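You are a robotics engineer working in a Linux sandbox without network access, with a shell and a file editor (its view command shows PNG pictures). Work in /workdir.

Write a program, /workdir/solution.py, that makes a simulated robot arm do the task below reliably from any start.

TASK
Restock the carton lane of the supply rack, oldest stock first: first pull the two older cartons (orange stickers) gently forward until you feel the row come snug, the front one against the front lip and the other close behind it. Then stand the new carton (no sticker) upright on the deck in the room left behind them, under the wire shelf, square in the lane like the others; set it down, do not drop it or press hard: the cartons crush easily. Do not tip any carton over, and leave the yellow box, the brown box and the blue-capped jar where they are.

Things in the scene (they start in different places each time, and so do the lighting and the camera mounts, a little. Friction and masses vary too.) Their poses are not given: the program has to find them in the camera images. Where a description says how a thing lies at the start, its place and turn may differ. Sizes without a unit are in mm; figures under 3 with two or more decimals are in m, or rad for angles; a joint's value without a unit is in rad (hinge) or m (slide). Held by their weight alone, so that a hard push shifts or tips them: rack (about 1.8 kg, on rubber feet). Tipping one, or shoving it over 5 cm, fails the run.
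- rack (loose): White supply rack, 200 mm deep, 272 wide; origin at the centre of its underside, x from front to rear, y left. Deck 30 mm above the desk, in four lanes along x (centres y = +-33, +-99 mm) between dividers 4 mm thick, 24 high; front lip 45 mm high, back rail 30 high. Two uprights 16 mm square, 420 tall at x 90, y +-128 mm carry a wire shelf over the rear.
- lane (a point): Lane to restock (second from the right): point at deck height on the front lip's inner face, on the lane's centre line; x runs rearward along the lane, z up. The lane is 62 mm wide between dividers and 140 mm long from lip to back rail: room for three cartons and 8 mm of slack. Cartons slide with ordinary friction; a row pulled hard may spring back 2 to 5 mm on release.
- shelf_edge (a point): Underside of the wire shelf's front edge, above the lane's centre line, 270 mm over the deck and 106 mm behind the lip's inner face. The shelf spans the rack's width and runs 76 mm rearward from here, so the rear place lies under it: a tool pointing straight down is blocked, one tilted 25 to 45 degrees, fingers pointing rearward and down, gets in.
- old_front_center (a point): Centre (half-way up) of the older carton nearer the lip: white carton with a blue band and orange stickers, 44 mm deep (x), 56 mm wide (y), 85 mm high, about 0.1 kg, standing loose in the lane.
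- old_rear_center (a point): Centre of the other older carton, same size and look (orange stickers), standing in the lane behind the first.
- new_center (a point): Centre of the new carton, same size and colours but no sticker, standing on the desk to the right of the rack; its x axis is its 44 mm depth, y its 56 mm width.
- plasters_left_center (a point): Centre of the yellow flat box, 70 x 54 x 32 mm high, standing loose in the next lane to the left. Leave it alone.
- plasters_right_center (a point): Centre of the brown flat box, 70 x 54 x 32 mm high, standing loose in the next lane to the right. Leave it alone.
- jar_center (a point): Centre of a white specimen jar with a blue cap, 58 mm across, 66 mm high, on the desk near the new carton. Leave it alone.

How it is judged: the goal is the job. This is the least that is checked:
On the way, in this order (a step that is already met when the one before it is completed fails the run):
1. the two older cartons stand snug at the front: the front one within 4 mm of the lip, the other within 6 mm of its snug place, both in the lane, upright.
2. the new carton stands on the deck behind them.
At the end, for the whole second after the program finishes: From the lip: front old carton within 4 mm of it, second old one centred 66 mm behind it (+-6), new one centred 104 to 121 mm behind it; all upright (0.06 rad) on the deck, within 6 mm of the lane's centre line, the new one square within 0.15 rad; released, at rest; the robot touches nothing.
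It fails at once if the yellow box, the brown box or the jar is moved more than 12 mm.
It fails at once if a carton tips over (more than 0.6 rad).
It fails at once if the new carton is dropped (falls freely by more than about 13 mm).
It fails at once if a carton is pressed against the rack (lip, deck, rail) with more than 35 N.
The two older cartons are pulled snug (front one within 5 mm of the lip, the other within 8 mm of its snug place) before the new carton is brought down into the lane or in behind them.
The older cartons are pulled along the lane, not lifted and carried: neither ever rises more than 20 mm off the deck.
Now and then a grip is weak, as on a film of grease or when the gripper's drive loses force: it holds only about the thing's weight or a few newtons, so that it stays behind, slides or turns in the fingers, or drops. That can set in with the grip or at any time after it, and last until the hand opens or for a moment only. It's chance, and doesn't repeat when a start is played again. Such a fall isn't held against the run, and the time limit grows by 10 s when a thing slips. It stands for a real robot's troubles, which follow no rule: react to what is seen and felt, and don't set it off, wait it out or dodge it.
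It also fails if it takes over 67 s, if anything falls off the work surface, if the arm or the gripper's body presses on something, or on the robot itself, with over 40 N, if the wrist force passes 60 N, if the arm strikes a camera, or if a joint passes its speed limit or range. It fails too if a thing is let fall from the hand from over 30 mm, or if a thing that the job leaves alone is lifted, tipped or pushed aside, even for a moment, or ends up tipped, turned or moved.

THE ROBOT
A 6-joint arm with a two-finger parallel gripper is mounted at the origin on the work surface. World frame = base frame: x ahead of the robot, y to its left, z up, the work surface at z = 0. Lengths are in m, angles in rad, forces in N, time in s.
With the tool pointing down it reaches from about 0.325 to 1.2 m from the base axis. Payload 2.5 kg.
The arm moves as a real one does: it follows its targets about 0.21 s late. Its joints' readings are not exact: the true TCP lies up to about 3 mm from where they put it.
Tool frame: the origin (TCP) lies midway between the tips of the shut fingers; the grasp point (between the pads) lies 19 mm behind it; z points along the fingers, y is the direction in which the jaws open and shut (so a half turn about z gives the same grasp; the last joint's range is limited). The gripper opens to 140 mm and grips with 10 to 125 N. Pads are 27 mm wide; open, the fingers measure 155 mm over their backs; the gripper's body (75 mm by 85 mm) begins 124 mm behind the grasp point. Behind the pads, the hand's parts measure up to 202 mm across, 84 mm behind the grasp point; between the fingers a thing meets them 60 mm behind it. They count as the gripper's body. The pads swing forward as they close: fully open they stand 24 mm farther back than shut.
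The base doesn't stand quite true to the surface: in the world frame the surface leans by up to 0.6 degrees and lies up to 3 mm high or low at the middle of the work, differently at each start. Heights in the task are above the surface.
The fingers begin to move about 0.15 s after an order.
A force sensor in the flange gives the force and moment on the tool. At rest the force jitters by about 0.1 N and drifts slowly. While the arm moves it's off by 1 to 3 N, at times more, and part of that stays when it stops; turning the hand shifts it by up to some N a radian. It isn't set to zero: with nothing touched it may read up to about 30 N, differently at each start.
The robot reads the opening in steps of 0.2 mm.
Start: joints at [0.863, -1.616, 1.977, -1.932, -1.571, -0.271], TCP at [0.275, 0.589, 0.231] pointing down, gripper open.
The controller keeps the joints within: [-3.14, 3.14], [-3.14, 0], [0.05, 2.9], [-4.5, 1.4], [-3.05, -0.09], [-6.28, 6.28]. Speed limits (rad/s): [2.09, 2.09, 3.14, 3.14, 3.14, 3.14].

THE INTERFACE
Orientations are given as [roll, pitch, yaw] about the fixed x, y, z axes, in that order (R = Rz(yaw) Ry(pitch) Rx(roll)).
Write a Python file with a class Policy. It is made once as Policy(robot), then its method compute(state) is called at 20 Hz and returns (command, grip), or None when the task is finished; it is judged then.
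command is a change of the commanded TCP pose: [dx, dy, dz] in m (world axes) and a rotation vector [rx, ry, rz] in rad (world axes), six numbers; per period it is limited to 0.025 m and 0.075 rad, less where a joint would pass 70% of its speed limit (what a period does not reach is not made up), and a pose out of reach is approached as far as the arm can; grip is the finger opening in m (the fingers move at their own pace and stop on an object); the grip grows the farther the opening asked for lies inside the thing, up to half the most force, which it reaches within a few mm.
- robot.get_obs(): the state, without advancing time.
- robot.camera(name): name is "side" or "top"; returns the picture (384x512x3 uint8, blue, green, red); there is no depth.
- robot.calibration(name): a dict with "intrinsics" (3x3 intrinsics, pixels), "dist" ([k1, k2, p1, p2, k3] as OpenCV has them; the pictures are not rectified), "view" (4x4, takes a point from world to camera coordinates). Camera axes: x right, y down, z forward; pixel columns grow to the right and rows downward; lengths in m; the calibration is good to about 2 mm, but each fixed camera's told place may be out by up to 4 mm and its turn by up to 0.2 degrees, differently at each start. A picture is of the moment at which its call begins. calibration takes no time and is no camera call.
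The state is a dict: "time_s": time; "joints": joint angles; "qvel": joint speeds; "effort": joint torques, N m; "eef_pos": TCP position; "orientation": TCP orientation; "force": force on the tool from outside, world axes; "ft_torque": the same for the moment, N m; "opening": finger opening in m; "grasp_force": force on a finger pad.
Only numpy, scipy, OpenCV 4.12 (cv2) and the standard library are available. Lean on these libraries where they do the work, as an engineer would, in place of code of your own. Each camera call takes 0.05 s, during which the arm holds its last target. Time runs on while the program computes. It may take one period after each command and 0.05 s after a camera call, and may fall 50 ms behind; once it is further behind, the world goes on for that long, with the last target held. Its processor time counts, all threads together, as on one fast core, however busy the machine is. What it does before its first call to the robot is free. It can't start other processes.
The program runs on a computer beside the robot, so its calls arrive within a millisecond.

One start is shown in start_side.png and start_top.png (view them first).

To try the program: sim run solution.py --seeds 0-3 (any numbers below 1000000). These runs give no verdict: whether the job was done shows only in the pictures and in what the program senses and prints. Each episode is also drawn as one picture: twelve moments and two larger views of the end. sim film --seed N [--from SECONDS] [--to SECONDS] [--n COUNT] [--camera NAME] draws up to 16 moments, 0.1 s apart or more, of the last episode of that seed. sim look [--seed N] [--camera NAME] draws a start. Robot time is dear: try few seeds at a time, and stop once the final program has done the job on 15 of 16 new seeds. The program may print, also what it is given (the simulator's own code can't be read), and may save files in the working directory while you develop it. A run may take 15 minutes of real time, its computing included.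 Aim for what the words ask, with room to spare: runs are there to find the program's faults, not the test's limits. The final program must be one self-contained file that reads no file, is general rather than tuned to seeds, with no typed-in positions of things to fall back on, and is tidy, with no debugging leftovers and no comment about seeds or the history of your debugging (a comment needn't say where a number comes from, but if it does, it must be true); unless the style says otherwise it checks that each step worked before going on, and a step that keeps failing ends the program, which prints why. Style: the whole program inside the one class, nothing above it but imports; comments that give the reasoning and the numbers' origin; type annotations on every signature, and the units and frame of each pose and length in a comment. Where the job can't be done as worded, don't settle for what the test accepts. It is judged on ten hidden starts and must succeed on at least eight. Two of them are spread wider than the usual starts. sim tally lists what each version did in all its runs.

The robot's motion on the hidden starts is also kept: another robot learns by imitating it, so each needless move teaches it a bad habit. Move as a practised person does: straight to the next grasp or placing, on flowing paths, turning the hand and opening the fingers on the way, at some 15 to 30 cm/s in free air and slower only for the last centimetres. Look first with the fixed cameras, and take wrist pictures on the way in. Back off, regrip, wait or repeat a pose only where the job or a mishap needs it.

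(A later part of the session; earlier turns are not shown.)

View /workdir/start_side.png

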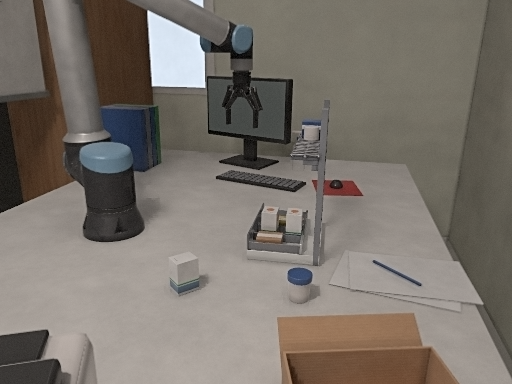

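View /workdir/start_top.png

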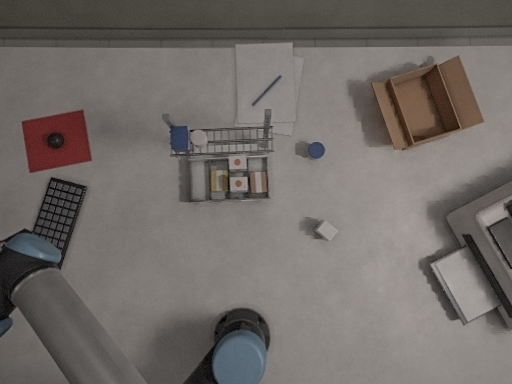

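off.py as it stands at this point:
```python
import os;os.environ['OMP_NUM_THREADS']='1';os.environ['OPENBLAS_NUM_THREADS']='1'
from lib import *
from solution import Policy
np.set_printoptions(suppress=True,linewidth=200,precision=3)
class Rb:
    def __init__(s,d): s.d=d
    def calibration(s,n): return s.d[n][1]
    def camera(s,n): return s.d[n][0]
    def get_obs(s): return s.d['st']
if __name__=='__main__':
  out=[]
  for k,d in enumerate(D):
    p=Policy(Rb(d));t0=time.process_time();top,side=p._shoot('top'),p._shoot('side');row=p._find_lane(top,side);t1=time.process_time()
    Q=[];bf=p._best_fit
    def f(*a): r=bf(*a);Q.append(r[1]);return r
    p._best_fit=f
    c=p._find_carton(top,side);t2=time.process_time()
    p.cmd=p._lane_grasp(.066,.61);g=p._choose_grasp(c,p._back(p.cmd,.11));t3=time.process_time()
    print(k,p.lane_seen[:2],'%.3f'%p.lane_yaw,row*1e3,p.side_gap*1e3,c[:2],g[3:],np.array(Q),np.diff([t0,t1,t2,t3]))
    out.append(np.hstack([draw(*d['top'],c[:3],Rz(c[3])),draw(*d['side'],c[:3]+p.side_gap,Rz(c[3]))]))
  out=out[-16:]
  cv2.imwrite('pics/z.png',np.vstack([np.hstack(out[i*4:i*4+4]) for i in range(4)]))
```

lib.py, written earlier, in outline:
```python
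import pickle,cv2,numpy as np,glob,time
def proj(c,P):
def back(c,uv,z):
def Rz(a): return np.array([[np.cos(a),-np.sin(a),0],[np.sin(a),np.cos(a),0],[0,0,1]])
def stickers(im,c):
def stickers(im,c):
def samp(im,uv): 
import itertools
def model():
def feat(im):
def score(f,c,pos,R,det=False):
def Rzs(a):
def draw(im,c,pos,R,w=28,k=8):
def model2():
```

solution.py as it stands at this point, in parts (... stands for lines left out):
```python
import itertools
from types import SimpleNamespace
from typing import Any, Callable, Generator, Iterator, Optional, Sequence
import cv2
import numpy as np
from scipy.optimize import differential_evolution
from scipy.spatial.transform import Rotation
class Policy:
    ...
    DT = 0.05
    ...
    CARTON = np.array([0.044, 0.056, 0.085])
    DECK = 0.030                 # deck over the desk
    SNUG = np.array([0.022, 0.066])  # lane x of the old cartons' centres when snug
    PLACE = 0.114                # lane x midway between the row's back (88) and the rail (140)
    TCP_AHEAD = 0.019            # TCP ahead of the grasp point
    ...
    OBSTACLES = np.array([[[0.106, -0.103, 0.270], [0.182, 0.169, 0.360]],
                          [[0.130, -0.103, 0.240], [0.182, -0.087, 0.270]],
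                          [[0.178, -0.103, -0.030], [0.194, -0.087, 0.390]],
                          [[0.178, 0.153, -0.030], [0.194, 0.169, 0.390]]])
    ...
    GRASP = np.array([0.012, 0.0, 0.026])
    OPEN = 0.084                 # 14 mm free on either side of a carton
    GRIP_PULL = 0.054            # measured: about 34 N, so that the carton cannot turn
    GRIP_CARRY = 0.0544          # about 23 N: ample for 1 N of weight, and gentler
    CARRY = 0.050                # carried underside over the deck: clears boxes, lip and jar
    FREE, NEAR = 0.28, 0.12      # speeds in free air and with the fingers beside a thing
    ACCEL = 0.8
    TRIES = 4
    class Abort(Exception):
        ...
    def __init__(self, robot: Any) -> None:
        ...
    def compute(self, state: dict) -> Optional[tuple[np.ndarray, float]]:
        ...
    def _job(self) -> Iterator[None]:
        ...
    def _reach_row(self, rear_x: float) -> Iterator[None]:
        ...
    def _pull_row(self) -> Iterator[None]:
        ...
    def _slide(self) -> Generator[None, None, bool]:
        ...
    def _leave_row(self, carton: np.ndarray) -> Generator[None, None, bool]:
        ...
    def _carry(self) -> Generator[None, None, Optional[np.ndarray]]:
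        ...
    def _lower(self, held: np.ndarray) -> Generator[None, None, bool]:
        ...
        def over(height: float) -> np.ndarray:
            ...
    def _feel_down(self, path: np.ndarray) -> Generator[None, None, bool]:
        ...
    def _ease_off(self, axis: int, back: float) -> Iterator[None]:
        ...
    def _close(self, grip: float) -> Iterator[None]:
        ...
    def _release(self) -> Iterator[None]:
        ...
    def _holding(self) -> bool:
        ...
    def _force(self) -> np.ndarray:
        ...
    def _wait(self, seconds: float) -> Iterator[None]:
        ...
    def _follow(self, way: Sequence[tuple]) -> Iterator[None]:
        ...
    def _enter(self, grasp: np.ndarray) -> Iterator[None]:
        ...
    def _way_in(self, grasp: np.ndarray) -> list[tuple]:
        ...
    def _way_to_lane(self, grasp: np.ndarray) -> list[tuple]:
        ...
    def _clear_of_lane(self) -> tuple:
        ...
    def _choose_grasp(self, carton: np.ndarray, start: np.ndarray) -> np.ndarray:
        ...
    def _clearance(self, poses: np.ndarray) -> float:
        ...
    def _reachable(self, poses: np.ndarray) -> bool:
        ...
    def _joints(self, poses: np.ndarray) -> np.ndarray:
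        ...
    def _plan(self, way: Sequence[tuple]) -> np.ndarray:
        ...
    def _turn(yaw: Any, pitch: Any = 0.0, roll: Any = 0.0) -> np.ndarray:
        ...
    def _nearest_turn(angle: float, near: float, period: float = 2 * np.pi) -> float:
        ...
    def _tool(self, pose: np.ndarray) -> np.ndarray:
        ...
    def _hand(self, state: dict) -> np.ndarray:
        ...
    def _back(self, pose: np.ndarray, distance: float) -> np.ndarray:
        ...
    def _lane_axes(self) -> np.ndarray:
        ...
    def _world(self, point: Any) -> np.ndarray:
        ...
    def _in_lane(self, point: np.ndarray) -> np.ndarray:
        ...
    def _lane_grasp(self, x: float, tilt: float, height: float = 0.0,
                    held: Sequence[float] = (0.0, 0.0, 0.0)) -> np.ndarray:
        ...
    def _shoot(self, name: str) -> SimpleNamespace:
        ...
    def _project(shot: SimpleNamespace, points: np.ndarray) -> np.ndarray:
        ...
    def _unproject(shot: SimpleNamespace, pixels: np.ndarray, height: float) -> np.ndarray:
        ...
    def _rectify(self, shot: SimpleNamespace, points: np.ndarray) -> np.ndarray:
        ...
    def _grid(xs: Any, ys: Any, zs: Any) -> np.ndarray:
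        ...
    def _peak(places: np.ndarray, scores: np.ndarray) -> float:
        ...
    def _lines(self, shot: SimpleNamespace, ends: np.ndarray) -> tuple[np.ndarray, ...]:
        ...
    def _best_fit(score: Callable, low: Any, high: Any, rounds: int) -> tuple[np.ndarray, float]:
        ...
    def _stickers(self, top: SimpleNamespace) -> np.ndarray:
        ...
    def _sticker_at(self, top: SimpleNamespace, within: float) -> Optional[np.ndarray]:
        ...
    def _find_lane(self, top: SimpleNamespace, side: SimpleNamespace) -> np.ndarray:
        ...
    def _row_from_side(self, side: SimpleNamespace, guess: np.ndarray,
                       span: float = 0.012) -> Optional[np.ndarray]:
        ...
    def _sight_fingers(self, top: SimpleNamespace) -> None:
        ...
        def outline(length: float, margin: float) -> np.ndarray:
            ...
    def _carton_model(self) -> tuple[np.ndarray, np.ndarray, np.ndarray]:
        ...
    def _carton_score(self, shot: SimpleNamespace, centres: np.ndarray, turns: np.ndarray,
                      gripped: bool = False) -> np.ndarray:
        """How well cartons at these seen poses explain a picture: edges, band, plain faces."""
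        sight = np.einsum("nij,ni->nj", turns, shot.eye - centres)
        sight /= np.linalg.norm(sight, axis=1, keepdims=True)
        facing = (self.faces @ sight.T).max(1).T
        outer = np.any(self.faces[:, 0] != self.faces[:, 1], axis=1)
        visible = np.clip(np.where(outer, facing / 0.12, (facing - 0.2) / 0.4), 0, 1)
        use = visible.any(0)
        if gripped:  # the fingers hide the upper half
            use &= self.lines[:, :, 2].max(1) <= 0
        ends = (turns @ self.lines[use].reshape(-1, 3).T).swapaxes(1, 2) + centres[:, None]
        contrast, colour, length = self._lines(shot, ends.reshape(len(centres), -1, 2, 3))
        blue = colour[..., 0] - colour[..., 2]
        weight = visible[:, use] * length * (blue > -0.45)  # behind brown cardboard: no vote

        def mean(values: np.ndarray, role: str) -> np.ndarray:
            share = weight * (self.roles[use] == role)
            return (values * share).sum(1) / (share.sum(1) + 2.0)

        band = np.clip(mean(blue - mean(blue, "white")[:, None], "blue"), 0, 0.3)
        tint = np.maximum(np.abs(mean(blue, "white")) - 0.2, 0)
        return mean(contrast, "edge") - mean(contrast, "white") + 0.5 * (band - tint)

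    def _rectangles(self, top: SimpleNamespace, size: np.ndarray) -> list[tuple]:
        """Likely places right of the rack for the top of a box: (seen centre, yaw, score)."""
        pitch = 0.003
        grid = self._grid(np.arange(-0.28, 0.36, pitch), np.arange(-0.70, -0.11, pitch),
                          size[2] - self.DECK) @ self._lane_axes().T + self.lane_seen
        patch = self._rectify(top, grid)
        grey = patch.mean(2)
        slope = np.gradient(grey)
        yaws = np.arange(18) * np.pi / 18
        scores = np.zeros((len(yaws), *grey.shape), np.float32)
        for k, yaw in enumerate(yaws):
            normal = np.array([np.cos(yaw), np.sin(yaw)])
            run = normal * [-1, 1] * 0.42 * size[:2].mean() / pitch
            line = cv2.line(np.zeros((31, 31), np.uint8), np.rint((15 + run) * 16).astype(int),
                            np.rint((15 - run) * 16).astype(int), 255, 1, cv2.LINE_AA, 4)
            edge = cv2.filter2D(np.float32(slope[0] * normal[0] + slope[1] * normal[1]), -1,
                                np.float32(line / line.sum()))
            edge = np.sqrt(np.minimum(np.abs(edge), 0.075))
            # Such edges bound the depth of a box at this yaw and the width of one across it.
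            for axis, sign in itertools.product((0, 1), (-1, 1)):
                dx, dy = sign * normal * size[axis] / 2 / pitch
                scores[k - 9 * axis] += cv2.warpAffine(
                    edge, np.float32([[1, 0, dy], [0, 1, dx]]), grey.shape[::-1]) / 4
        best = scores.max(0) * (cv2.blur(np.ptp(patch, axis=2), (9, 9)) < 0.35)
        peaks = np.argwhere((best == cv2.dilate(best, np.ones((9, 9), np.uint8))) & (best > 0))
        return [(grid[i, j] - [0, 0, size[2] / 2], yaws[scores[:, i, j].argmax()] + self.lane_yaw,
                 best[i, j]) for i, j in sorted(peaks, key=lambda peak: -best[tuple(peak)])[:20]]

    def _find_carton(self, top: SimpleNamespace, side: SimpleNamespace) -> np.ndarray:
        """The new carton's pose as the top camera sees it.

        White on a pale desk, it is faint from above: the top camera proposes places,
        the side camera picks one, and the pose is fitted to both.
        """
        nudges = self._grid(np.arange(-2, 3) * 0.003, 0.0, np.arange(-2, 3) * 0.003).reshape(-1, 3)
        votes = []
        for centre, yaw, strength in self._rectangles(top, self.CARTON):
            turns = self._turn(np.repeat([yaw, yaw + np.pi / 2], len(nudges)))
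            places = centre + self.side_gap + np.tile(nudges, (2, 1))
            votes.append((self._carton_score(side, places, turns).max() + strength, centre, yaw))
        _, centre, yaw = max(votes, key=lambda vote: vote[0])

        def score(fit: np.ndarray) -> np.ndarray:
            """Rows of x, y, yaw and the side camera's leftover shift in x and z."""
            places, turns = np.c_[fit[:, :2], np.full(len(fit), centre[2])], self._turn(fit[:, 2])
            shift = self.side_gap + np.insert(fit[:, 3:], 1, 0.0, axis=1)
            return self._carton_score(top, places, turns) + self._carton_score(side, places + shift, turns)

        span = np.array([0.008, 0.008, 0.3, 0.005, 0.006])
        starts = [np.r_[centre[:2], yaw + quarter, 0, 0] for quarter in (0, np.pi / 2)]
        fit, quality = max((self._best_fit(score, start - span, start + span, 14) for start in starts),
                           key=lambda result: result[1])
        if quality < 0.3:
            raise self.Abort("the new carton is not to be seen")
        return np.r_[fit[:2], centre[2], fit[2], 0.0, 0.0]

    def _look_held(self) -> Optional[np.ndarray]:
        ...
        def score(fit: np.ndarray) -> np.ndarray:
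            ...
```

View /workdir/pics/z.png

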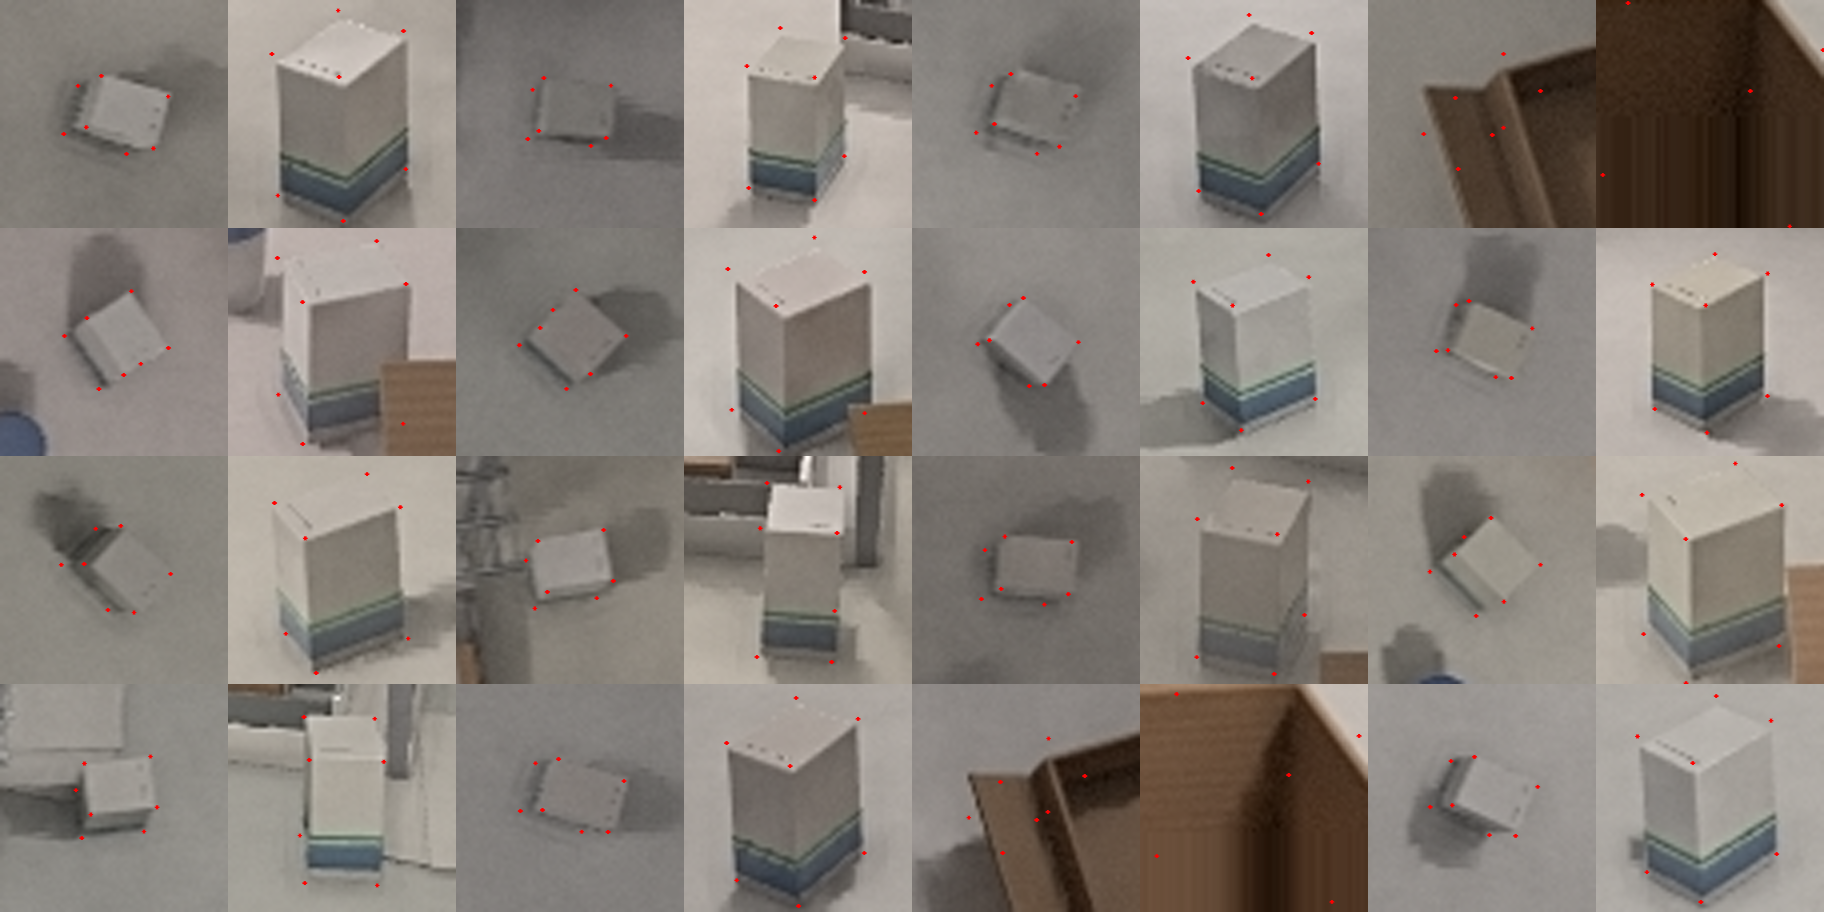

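```bash
cd /workdir; python3 - <<'E'
s=open('/workdir/solution.py').read()
s=s.replace("""        weight = visible[:, use] * length * (blue > -0.45)  # behind brown cardboard: no vote
""","""        weight = visible[:, use] * length
        bare = blue > -0.45  # lines behind brown cardboard have no vote, a few are excused
""")
s=s.replace("""            return (values * share).sum(1) / (share.sum(1) + 2.0)
""","""            total = np.maximum((share * bare).sum(1), 0.8 * share.sum(1))
            return (values * share * bare).sum(1) / (total + 2.0)
""")
s=s.replace("(9, 9)) < 0.35)","(15, 15)) < 0.25)").replace("0.3, 0.005, 0.006])","0.3, 0.006, 0.009])").replace("np.arange(-2, 3) * 0.003).reshape","np.arange(-3, 4) * 0.003).reshape")
open('/workdir/solution.py','w').write(s)
E
python3 off.py | cut -c1-150
cat > devtail.py <<'E'

import pickle,os,time,builtins
_P=Policy
class Policy(_P):
    def __init__(s,robot):
        s.L=[];s.pics=[];s.ev=[];np.set_printoptions(suppress=True,precision=1,linewidth=200)
        cam=robot.camera
        class R:
            get_obs=staticmethod(robot.get_obs);calibration=staticmethod(robot.calibration)
            @staticmethod
            def camera(n):
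                st=robot.get_obs();im=cam(n);s.pics.append((n,st,im));return im
        super().__init__(R)
    def say(s,*a): print('%.2f'%s.state['time_s'],*a)
    def where(s):
        g=s.steps;o=[]
        while g is not None and getattr(g,'gi_frame',None): o.append(g.gi_frame.f_code.co_name);g=g.gi_yieldfrom
        return '/'.join(o[1:])
    def compute(s,st):
        r=super().compute(st);s.L.append((s.where(),st,s.cmd.copy(),s.grip))
        if len(s.L)%20==0 or r is None:
            key='%04d'%(abs(s.calib['top']['view'][0,3])*1e6%10000)
            pickle.dump(dict(L=s.L,pics=s.pics if r is None else s.pics[:2],calib=s.calib,ev=s.ev,a={k:getattr(s,k) for k in('top_shift','side_gap','lane_seen','lane_yaw')}),open(f'/workdir/logs/{key}.pk','wb'))
        if r is None:
            s.say('END',key,'track err',(s._hand(st)-s.cmd)[:3]*1e3)
        return r
    def _sight_fingers(s,t): super()._sight_fingers(t);s.say('fingers',s.top_shift*1e3)
    def _sticker_at(s,t,w):
        r=super()._sticker_at(t,w)
        if w!=.03 or r is None: s.say('sticker',None if r is None else (r*1e3,(s._in_lane(t.hand[:3])-r)*1e3))
        return r
    def _row_from_side(s,*a):
        r=super()._row_from_side(*a);s.say('row',None if r is None else r*1e3,'gap',s.side_gap*1e3);return r
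    def _best_fit(s,*a):
        r=_P._best_fit(*a);s.q.append((np.round(r[0]*1e3,1).tolist(),round(float(r[1]),2)));return r
    q=[]
    def _look_held(s,*a,**k):
        s.q=[];r=super()._look_held(*a,**k);s.say('held',s.q,r is not None);return r
    def _choose_grasp(s,*a):
        r=super()._choose_grasp(*a);s.say('grasp',np.round(r,3).tolist());return r
    def _ease_off(s,ax,b):
        s.say('contact',ax,s._in_lane(s._hand(s.state)[:3])*1e3);yield from super()._ease_off(ax,b)
E
mkdir -p logs; cat solution.py devtail.py > dev.py; sim run dev.py --seeds 0-3
```

```text
0 [0.483 0.002] -0.147 [ 42.57  105.362] [-4.779  0.708  3.089] [ 0.452 -0.389] [-0.254  0.611] [0.696 0.554] [0.03  0.104 0.001]
1 [0.482 0.025] -0.118 [ 40.086 100.377] [-4.604  0.546 -0.386] [ 0.475 -0.217] [-0.095  0.611] [0.673 0.486] [0.027 0.103 0.001]
2 [0.5  0.21] 0.185 [ 34.09  104.609] [ 3.526  0.661 -6.259] [ 0.471 -0.325] [-0.306  0.611] [0.508 0.611] [0.026 0.102 0.001]
3 [0.49  0.073] 0.054 [ 33.022 111.664] [ 1.318  0.071 -4.434] [ 0.653 -0.195] [-0.2    0.611] [0.812 0.541] [0.027 0.106 0.001]
4 [0.491 0.006] -0.122 [ 38.839 111.825] [-0.44   0.054  3.076] [ 0.576 -0.395] [-1.014  0.611] [0.509 0.403] [0.026 0.104 0.001]
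5 [0.416 0.065] -0.052 [30.851 94.176] [-2.16   0.113  2.097] [ 0.572 -0.364] [-0.771  0.611] [0.508 0.676] [0.026 0.104 0.001]
6 [0.518 0.047] -0.071 [ 34.267 111.162] [-2.668  0.191  4.123] [ 0.384 -0.253] [-0.659  0.559] [0.701 0.521] [0.027 0.099 0.001]
7 [0.454 0.051] -0.013 [ 47.41  110.275] [ 3.694 -0.049  3.506] [ 0.407 -0.251] [-0.406  0.611] [0.72  0.586] [0.029 0.1   0.001]
8 [0.511 0.2  ] 0.126 [43.804 95.426] [-1.557 -0.197 -3.708] [ 0.384 -0.373] [-0.797  0.611] [0.625 0.515] [0.029 0.101 0.001]
9 [ 0.433 -0.08 ] 0.120 [40.792 93.23 ] [-8.753 -1.058 -0.222] [ 0.601 -0.248] [0.123 0.611] [0.699 0.563] [0.029 0.102 0.001]
10 [ 0.443 -0.052] -0.100 [ 38.086 102.304] [-0.309  0.031  7.356] [ 0.552 -0.35 ] [-0.059  0.611] [0.538 0.416] [0.029 0.103 0.001]
11 [0.417 0.173] -0.139 [ 33.504 116.005] [ 4.173 -0.584  1.041] [ 0.562 -0.422] [-0.797  0.611] [0.562 0.475] [0.029 0.102 0.001]
12 [0.552 0.04 ] -0.085 [ 35.189 113.471] [-7.644  0.655  2.34 ] [ 0.692 -0.183] [0.058 0.611] [0.777 0.557] [0.029 0.101 0.001]
13 [0.508 0.008] -0.057 [ 31.408 114.45 ] [-5.568  0.317  1.696] [ 0.404 -0.373] [-0.294  0.611] [0.614 0.465] [0.029 0.103 0.001]
14 [0.456 0.095] 0.154 [ 41.441 105.271] [-0.397 -0.062 -4.247] [ 0.377 -0.347] [-0.461  0.611] [0.677 0.482] [0.031 0.101 0.001]
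15 [0.442 0.039] -0.134 [ 38.831 102.915] [ 0.175 -0.024 -2.815] [ 0.372 -0.376] [-0.451  0.611] [0.661 0.515] [0.029 0.102 0.001]
seed 0: ran (17.52 s, 0.12 s of it while the program computed)
  peaks (forces smoothed over 0.04 s; joint_speed as a share of its limit): {'wrist_N': 11.66, 'joint_speed': 0.42}
  printed:
    0.00 row [ 42.5 105.4] gap [-8.7  1.3  3.1]
    2.42 fingers [0.  4.5 0. ]
    4.53 sticker (array([106. ,  -0.9,  85. ]), array([ 11.6,   0.8, -15.8]))
    6.03 contact 0 [77.9 -0.1 69.5]
    6.33 grasp [0.464, -0.396, 0.068, -0.254, 0.611]
    7.08 row [23.9 67.4] gap [-5.   0.7  3.7]
    10.28 held [([0.8, -3.8, -29.8], 0.39), ([0.7, -4.0, 0.0], 0.39)] True
    11.43 held [([-0.1, -4.0, -29.5], 0.39), ([0.6, -4.2, 0.0], 0.37)] True
    12.43 held [([1.5, -4.8, 60.8], 0.44)] True
    14.88 contact 2 [123.   -0.1  75. ]
    16.23 END 2629 track err [ 3.5 -0.6 -3.4]
seed 1: ran (15.47 s, 0.12 s of it while the program computed)
  peaks (forces smoothed over 0.04 s; joint_speed as a share of its limit): {'wrist_N': 18.46, 'joint_speed': 0.41}
  printed:
    0.00 row [ 35.3 103.4] gap [ 4.2  0.8 -6.3]
    1.73 fingers [-7.5  7.5  0. ]
    3.83 sticker (array([105.,   0.,  85.]), array([ 11.7,  -0. , -16.1]))
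    5.47 contact 0 [76.4 -0.1 69.6]
    5.78 grasp [0.49, -0.336, 0.068, -0.306, 0.611]
    6.53 row [21.2 66.3] gap [ 4.3  0.8 -6. ]
    10.28 held [([5.3, -0.0, -2.5], 0.42), ([5.5, -0.1, -0.0], 0.41)] True
    12.12 held [([4.0, -0.5, 10.4], 0.44), ([4.0, -0.4, 0.0], 0.44)] True
    13.12 held [([1.6, 0.1, 15.3], 0.45), ([1.2, 0.0, -0.0], 0.45)] True
    14.07 contact 2 [125.   -0.   97.6]
    Stopped: blocked
    14.18 END 2618 track err [ 1.2  0.1 -0.5]
seed 2: ran (14.12 s, 0.12 s of it while the program computed)
  peaks (forces smoothed over 0.04 s; joint_speed as a share of its limit): {'wrist_N': 10.54, 'joint_speed': 0.48}
  printed:
    0.00 row [ 40.2 100.2] gap [-4.8  0.6 -0.4]
    2.33 fingers [0.5 4.  0. ]
    4.42 sticker (array([100.7,  -0.4,  85. ]), array([ 11.9,   0.4, -15.9]))
    5.78 contact 0 [78.8 -0.  69.4]
    6.08 grasp [0.486, -0.222, 0.068, -0.095, 0.611]
    6.83 row [22.7 66.5] gap [-4.5  0.5 -1.1]
    9.53 held [([2.5, -3.7, -1.2], 0.4), ([2.5, -3.7, -0.0], 0.4)] True
    10.18 held [([0.8, -2.6, -45.9], 0.35), ([1.5, -2.9, -0.0], 0.34)] True
    11.18 held [([3.4, -4.8, 62.8], 0.48)] True
    12.72 contact 2 [120.9  -0.1  96.7]
    Stopped: blocked
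    12.82 END 5732 track err [ 0.3 -0.1 -1.6]
seed 3: ran (13.43 s, 0.13 s of it while the program computed)
  peaks (forces smoothed over 0.04 s; joint_speed as a share of its limit): {'wrist_N': 8.39, 'joint_speed': 0.35}
  printed:
    0.00 row [ 33.4 111.3] gap [-1.  -0.1 -4.4]
    2.18 fingers [-3.5 -0.5  0. ]
    4.28 sticker (array([111.9,  -0.1,  85. ]), array([ 11.8,   0.1, -16.1]))
    5.78 contact 0 [79.  -0.  69.2]
    6.08 grasp [0.668, -0.197, 0.068, -0.2, 0.611]
    6.83 row [25.1 67.7] gap [ 0.5  0.  -4.8]
    9.68 held [([1.5, 2.6, 50.9], 0.5)] True
    10.38 held [([1.3, 0.5, 15.7], 0.44), ([0.7, 0.3, -0.0], 0.44)] True
    11.38 held [([3.2, -0.8, -42.3], 0.44), ([3.8, -0.6, 0.0], 0.43)] True
    12.03 contact 2 [123.2  -0.1 104.5]
    Stopped: blocked
    12.13 END 7329 track err [ 0.9 -0.1 -1.7]
seed 0 drawn, picture: /workdir/pics/film_21_0.png
seed 1 drawn, picture: /workdir/pics/film_21_1.png
seed 2 drawn, picture: /workdir/pics/film_21_2.png
seed 3 drawn, picture: /workdir/pics/film_21_3.png
4 run
```

```bash
cd /workdir; cat > show2.py <<'E'
import pickle,sys,numpy as np,cv2
from lib import proj,Rz
np.set_printoptions(suppress=True,linewidth=200,precision=1)
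rows=[]
for key in sys.argv[2:]:
    d=pickle.load(open(f'logs/{key}.pk','rb'));a=d['a'];R=Rz(a['lane_yaw']);print(key)
    f0=None
    for w,st,cmd,g in d['L']:
        if any(k in w for k in sys.argv[1].split(',')):
            if f0 is None: f0=st['force']
            print(w[-22:],'%.2f'%st['time_s'],(cmd[:3]+a['top_shift']-a['lane_seen'])@R*1e3,(st['eef_pos']+a['top_shift']-a['lane_seen'])@R*1e3,(st['force']-f0)@R,'%.1f %.1f'%(st['opening']*1e3,st['grasp_force']))
    o=[cv2.resize(cv2.getRectSubPix(im,(61,61),tuple(proj(d['calib'][n],st['eef_pos']))),None,fx=7,fy=7,interpolation=2) for n,st,im in d['pics'] if n=='side'][1:]
    rows.append(np.hstack((o+[o[0]*0]*4)[:4]))
cv2.imwrite('pics/z.png',np.vstack(rows))
E
python3 show2.py _lower 2629 2618 5732 7329
```

View /workdir/pics/z.png

```text
2629
_lower/_follow 12.43 [130.6  -0.  118.1] [142.  -13.  103.2] [0. 0. 0.] 55.2 25.0
_lower/_follow 12.53 [129.4  -0.  116.8] [141.8  -5.6 102.9] [-0.1 -0.2  0.2] 55.2 25.0
_lower/_follow 12.57 [127.7  -0.  115.1] [141.8  -3.5 102.9] [ 0.3 -0.3  0.7] 55.2 25.0
_lower/_follow 12.62 [126.    0.  113.3] [141.7  -2.2 102.7] [ 0.4 -1.   0.7] 55.2 25.0
_lower/_follow 12.68 [124.3   0.  111.6] [141.4  -1.3 102.4] [ 0.5 -1.3  0.8] 55.2 25.0
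_lower/_follow 12.72 [123.1  -0.  110.3] [140.7  -0.9 101.5] [ 0.6 -1.1  1.3] 55.2 25.0
_lower/_follow 12.78 [122.6   0.  109.9] [139.8  -0.6 100.5] [ 0.6 -0.6  0.7] 55.2 25.0
_lower/_feel_down 12.82 [122.6   0.  109.5] [138.7  -0.4  99.1] [ 0.6 -1.2  0.9] 55.2 25.0
_lower/_feel_down 12.88 [122.6   0.  109.1] [137.4  -0.2  97.8] [-0.4 -1.1  0.8] 55.2 25.0
_lower/_feel_down 12.93 [122.6   0.  108.3] [136.4  -0.1  96.6] [ 0.  -1.5  0.5] 55.2 25.0
_lower/_feel_down 12.97 [122.6   0.  107.6] [135.7  -0.1  95.8] [ 0.4 -1.3  1.1] 55.2 25.0
_lower/_feel_down 13.03 [122.6   0.  106.9] [135.3  -0.1  95.2] [ 0.3 -1.7  1.1] 55.2 25.0
_lower/_feel_down 13.07 [122.6   0.  106.1] [135.   -0.   94.6] [ 0.6 -0.7  1.1] 55.2 25.0
_lower/_feel_down 13.12 [122.6   0.  105.4] [134.8  -0.   93.9] [-0.1 -1.   1.6] 55.2 25.0
_lower/_feel_down 13.18 [122.6   0.  104.6] [134.7  -0.   93.2] [-0.1 -0.8  1.5] 55.2 25.0
_lower/_feel_down 13.22 [122.6   0.  103.9] [134.7   0.   92.6] [-0.  -1.5  1.4] 55.2 25.0
_lower/_feel_down 13.28 [122.6   0.  103.2] [134.7   0.   92. ] [-0.  -1.4  0.8] 55.2 25.0
_lower/_feel_down 13.32 [122.6   0.  102.4] [134.7   0.   91.3] [-0.2 -1.6  1.5] 55.2 25.0
_lower/_feel_down 13.38 [122.6   0.  101.7] [134.7   0.   90.6] [-0.  -0.7  1.4] 55.2 25.0
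_lower/_feel_down 13.43 [122.6   0.  101. ] [134.8   0.   89.9] [-0.4 -0.5  1.8] 55.2 25.0
_lower/_feel_down 13.47 [122.6   0.  100.2] [134.8   0.   89.2] [-0.6 -0.9  1.7] 55.2 25.0
_lower/_feel_down 13.53 [122.6   0.   99.5] [134.8   0.   88.5] [-0.3 -0.6  1.9] 55.2 25.0
_lower/_feel_down 13.57 [122.6   0.   98.7] [134.9   0.   87.8] [ 0.2 -1.2  1.4] 55.2 25.0
_lower/_feel_down 13.62 [122.6   0.   98. ] [134.9   0.   87.1] [-0.  -1.5  1.3] 55.2 25.0
_lower/_feel_down 13.68 [122.6   0.   97.3] [135.    0.   86.4] [ 0.  -1.   1.7] 55.2 25.0
_lower/_feel_down 13.72 [122.6   0.   96.5] [135.    0.   85.7] [-0.3 -1.1  1.5] 55.2 25.0
_lower/_feel_down 13.78 [122.6   0.   95.8] [135.1   0.   85. ] [ 0.  -0.9  2. ] 55.2 25.0
_lower/_feel_down 13.82 [122.6   0.   95. ] [135.1   0.   84.3] [-0.9 -1.   1.9] 55.2 25.0
_lower/_feel_down 13.88 [122.6   0.   93.6] [135.1   0.   83.6] [-1.6 -0.5  2.6] 55.2 25.0
_lower/_feel_down 13.93 [122.6   0.   91.6] [135.1   0.   82.9] [-2.1 -1.3  3. ] 55.2 25.1
_lower/_feel_down 13.97 [122.6   0.   89.7] [135.1   0.   82.1] [-3.6 -1.   3.9] 55.2 25.1
_lower/_feel_down 14.03 [122.6   0.   87.7] [135.1   0.   81.1] [-3.4 -1.   3. ] 55.2 25.1
_lower/_feel_down 14.07 [122.6   0.   85.7] [135.1   0.1  79.8] [-3.4 -0.7  3.4] 55.2 25.1
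_lower/_feel_down 14.12 [122.6   0.   83.7] [135.1   0.1  78.4] [-3.8 -0.7  3.3] 55.2 25.1
_lower/_feel_down 14.18 [122.6   0.   81.7] [135.1   0.1  76.7] [-4.1 -0.7  3.6] 55.2 25.1
_lower/_feel_down 14.22 [122.6   0.   79.8] [135.1   0.1  75. ] [-4.1 -0.5  3.4] 55.2 25.1
_lower/_feel_down 14.28 [122.6   0.   77.9] [135.1   0.1  73.1] [-3.2 -1.3  3.6] 55.2 25.0
_lower/_feel_down 14.32 [122.6   0.   77.1] [135.2   0.   71.3] [-2.7 -0.9  3.8] 55.2 24.9
_lower/_feel_down 14.38 [122.6   0.   76.7] [135.2   0.   69.5] [-1.5 -1.4  4.6] 55.2 24.6
_lower/_feel_down 14.43 [122.6   0.   76.2] [135.3   0.   67.7] [-1.7 -1.2  4.3] 55.2 24.6
_lower/_feel_down 14.47 [122.6   0.   75.8] [135.4   0.   66.2] [-0.5 -1.   5.1] 55.2 24.5
_lower/_feel_down 14.53 [122.6   0.   75.3] [135.4  -0.   65. ] [-0.6 -0.9  5.4] 55.2 24.5
_lower/_feel_down 14.57 [122.6   0.   74.9] [135.5  -0.   64.1] [ 0.2 -1.   5.5] 55.2 24.4
_lower/_feel_down 14.62 [122.6   0.   74.5] [135.5  -0.   63.4] [ 0.1 -1.5  5.1] 55.2 24.5
_lower/_feel_down 14.68 [122.6   0.   74. ] [135.6  -0.   62.8] [ 0.6 -0.8  5.1] 55.2 24.5
_lower/_feel_down 14.72 [122.6   0.   73.6] [135.6  -0.1  62.2] [ 0.8 -1.1  5.7] 55.2 24.4
_lower/_feel_down 14.78 [122.6   0.   73.1] [135.6  -0.1  61.7] [ 1.1 -0.9  5.7] 55.2 24.5
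_lower/_feel_down 14.82 [122.6   0.   72.7] [135.6  -0.1  61.2] [ 0.7 -1.   5.2] 55.2 24.4
se_off/_ease_off/_wait 14.88 [122.6   0.   75.3] [135.7  -0.1  60.9] [-1.6 -0.7 10.9] 55.2 24.9
se_off/_ease_off/_wait 14.93 [122.6   0.   75.3] [135.9  -0.1  60.7] [-2.2 -0.1 14.2] 55.2 25.2
2618
_lower/_follow 13.12 [130.6   0.  117.6] [142.  -13.2 103.2] [0. 0. 0.] 55.2 24.2
_lower/_follow 13.22 [129.4   0.  115. ] [141.9  -5.6 103. ] [ 0.  -0.6 -0.5] 55.2 24.2
_lower/_follow 13.28 [127.9  -0.  111.5] [141.8  -3.6 102.8] [ 0.1 -0.5 -0.4] 55.2 24.2
_lower/_follow 13.32 [126.3  -0.  108. ] [141.7  -2.2 102.5] [ 0.3 -0.6 -0.3] 55.2 24.2
_lower/_follow 13.38 [125.2  -0.  105.4] [141.3  -1.4 101.5] [ 0.1 -0.8  0.3] 55.2 24.2
_lower/_follow 13.43 [124.8  -0.  104.5] [140.6  -0.9  99.9] [ 0.2 -1.2 -0.2] 55.2 24.2
_lower/_feel_down 13.47 [124.8  -0.  104. ] [139.6  -0.5  97.6] [-0.6 -0.9  0.2] 55.2 24.2
_lower/_feel_down 13.53 [124.8  -0.  103.2] [138.5  -0.3  95.1] [-0.1 -1.  -1.1] 55.2 24.2
_lower/_feel_down 13.57 [124.8  -0.  102.2] [137.5  -0.2  93. ] [-0.9 -1.2 -0.6] 55.2 24.2
_lower/_feel_down 13.62 [124.8  -0.  101.2] [136.8  -0.1  91.3] [-0.2 -0.9 -0.6] 55.2 24.2
_lower/_feel_down 13.68 [124.8  -0.  100.2] [136.3  -0.1  90. ] [-0.3 -1.1 -0.2] 55.2 24.2
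_lower/_feel_down 13.72 [124.8  -0.   99.3] [136.1  -0.   88.8] [-0.4 -0.5 -0.7] 55.2 24.2
_lower/_feel_down 13.78 [124.8  -0.   98.3] [135.9  -0.   87.7] [ 0.2 -0.8 -0.7] 55.2 24.2
_lower/_feel_down 13.82 [124.8  -0.   97.3] [135.8  -0.   86.7] [ 0.1 -0.7 -1. ] 55.2 24.2
_lower/_feel_down 13.88 [124.8  -0.   96.3] [135.7  -0.   85.6] [-0.1 -0.8 -0.2] 55.2 24.2
_lower/_feel_down 13.93 [124.8  -0.   95.3] [135.6  -0.   84.6] [-0.5 -0.5 -0.7] 55.2 24.2
_lower/_feel_down 13.97 [124.8  -0.   94.3] [135.6  -0.   83.6] [-0.1 -0.8  0.1] 55.2 24.2
_lower/_feel_down 14.03 [124.8  -0.   93.4] [135.6   0.   82.7] [-0.3 -1.2 -0.4] 55.2 24.2
se_off/_ease_off/_wait 14.07 [124.8  -0.   97.9] [135.9  -0.   82.1] [-4.8 -0.2 12.8] 55.2 25.3
se_off/_ease_off/_wait 14.12 [124.8  -0.   97.9] [136.4  -0.1  81.9] [-7.9 -0.2 21.6] 55.2 26.1
5732
_lower/_follow 11.18 [130.5  -0.  118. ] [141.9 -13.1 103.1] [0. 0. 0.] 55.2 22.6
_lower/_follow 11.28 [128.9  -0.  116.7] [141.8  -5.6 102.9] [-0.1  0.5  0.9] 55.2 22.6
_lower/_follow 11.32 [126.9  -0.  115. ] [141.8  -3.5 102.8] [-0.2 -1.1  0.1] 55.2 22.6
_lower/_follow 11.38 [124.8  -0.  113.2] [141.6  -2.2 102.7] [ 0.3 -1.3  0.3] 55.2 22.6
_lower/_follow 11.43 [122.7  -0.  111.5] [141.2  -1.3 102.3] [ 0.5 -0.6  0.9] 55.2 22.6
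_lower/_follow 11.47 [121.2  -0.  110.2] [140.3  -0.9 101.5] [ 0.7 -1.3  0.9] 55.2 22.6
_lower/_follow 11.53 [120.6  -0.  109.7] [139.2  -0.6 100.4] [ 0.7 -0.7 -0.2] 55.2 22.6
_lower/_feel_down 11.57 [120.6  -0.  109.3] [137.7  -0.4  99.1] [ 0.7 -0.5 -0. ] 55.2 22.6
_lower/_feel_down 11.62 [120.6  -0.  108.9] [136.2  -0.2  97.7] [ 0.8 -0.1 -0.4] 55.2 22.6
_lower/_feel_down 11.68 [120.6  -0.  108.2] [134.9  -0.1  96.5] [-0.7 -1.3 -0.3] 55.2 22.6
_lower/_feel_down 11.72 [120.6  -0.  107.5] [134.   -0.1  95.6] [ 0.6 -0.4  0.8] 55.2 22.6
_lower/_feel_down 11.78 [120.6   0.  106.7] [133.5  -0.   95. ] [ 1.2 -0.3  1.2] 55.2 22.6
_lower/_feel_down 11.82 [120.6  -0.  106. ] [133.2  -0.   94.5] [ 1.  -0.9  1.2] 55.2 22.6
_lower/_feel_down 11.88 [120.6  -0.  105.3] [133.   -0.   93.8] [ 1.3 -0.5  1.2] 55.2 22.5
_lower/_feel_down 11.93 [120.6  -0.  104.5] [132.8  -0.   93.2] [ 1.  -0.7  1.4] 55.2 22.5
_lower/_feel_down 11.97 [120.6  -0.  103.8] [132.8  -0.   92.6] [ 1.5 -0.3  1.5] 55.2 22.5
_lower/_feel_down 12.03 [120.6  -0.  103.1] [132.8  -0.   91.9] [ 1.3 -0.7  0.8] 55.2 22.6
_lower/_feel_down 12.07 [120.6  -0.  102.4] [132.8  -0.   91.3] [ 1.3 -0.7  0.5] 55.2 22.6
_lower/_feel_down 12.12 [120.6  -0.  101.6] [132.8  -0.   90.6] [ 1.1 -0.5  0.3] 55.2 22.6
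_lower/_feel_down 12.18 [120.6  -0.  100.9] [132.9  -0.   89.9] [ 1.1 -0.1  0.6] 55.2 22.6
_lower/_feel_down 12.22 [120.6  -0.  100.2] [132.9  -0.   89.2] [ 1.6 -0.8  0.8] 55.2 22.6
_lower/_feel_down 12.28 [120.6  -0.   99.4] [132.9  -0.   88.5] [ 1.2 -1.   1.2] 55.2 22.6
_lower/_feel_down 12.32 [120.6  -0.   98.7] [133.   -0.   87.9] [ 1.1 -0.7  1.1] 55.2 22.6
_lower/_feel_down 12.38 [120.6  -0.   98. ] [133.   -0.   87.2] [ 1.2 -0.3  1.2] 55.2 22.6
_lower/_feel_down 12.43 [120.6  -0.   97.2] [133.1  -0.   86.5] [ 1.1 -0.2  1.2] 55.2 22.6
_lower/_feel_down 12.47 [120.6  -0.   96.5] [133.1  -0.   85.8] [ 1.2 -0.8  1.4] 55.2 22.6
_lower/_feel_down 12.53 [120.6   0.   95.8] [133.2  -0.   85.1] [ 1.6 -0.9  1.3] 55.2 22.6
_lower/_feel_down 12.57 [120.6  -0.   95. ] [133.3  -0.   84.5] [ 1.8 -0.5  1.5] 55.2 22.6
_lower/_feel_down 12.62 [120.6  -0.   93.8] [133.4  -0.   83.8] [ 1.4 -0.9  2.3] 55.2 22.6
_lower/_feel_down 12.68 [120.6  -0.   91.8] [133.4  -0.   83.2] [ 0.8 -0.8  3.9] 55.2 22.7
se_off/_ease_off/_wait 12.72 [120.6  -0.   97. ] [133.5  -0.1  82.5] [ 1.  -0.9  5.6] 55.2 22.9
se_off/_ease_off/_wait 12.78 [120.6  -0.   97. ] [133.6  -0.1  81.8] [0.  0.2 7.1] 55.2 23.0
7329
_lower/_follow 11.38 [130.4  -0.  117.6] [142.  -13.2 103.2] [0. 0. 0.] 55.2 23.5
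_lower/_follow 11.48 [128.8  -0.  115.1] [141.9  -5.6 103. ] [-1.1 -0.2 -1. ] 55.2 23.5
_lower/_follow 11.53 [126.6   0.  111.8] [141.8  -3.5 102.8] [-0.5 -0.3 -0.1] 55.2 23.5
_lower/_follow 11.58 [124.4   0.  108.5] [141.6  -2.2 102.5] [-0.3 -0.5  0.3] 55.2 23.5
_lower/_follow 11.63 [122.8  -0.  106. ] [141.   -1.4 101.6] [ 0.1 -0.9  0.7] 55.2 23.5
_lower/_follow 11.68 [122.2   0.  105.1] [140.   -0.9 100. ] [ 0.2 -0.7 -0.1] 55.2 23.5
_lower/_feel_down 11.73 [122.2   0.  104.6] [138.6  -0.6  97.8] [ 0.4 -0.6 -0.4] 55.2 23.5
_lower/_feel_down 11.78 [122.2   0.  103.8] [137.1  -0.4  95.5] [-0.8 -0.9 -0.4] 55.2 23.5
_lower/_feel_down 11.83 [122.2   0.  102.8] [135.7  -0.2  93.4] [-0.3 -0.7 -0.8] 55.2 23.5
_lower/_feel_down 11.88 [122.2   0.  101.8] [134.8  -0.1  91.8] [ 0.5 -0.4 -0. ] 55.2 23.5
_lower/_feel_down 11.93 [122.2   0.  100.8] [134.2  -0.1  90.6] [ 3.5 -0.2  1.3] 55.2 23.5
_lower/_feel_down 11.98 [122.2  -0.   99.9] [134.1  -0.1  89.8] [ 4.6 -0.1  2.2] 55.2 23.5
se_off/_ease_off/_wait 12.03 [122.2  -0.  104.8] [134.1  -0.1  89. ] [ 5.  -0.4  2.9] 55.2 23.5
se_off/_ease_off/_wait 12.08 [122.2  -0.  104.8] [134.   -0.1  88.1] [ 5.5 -0.4  3.3] 55.2 23.5
```

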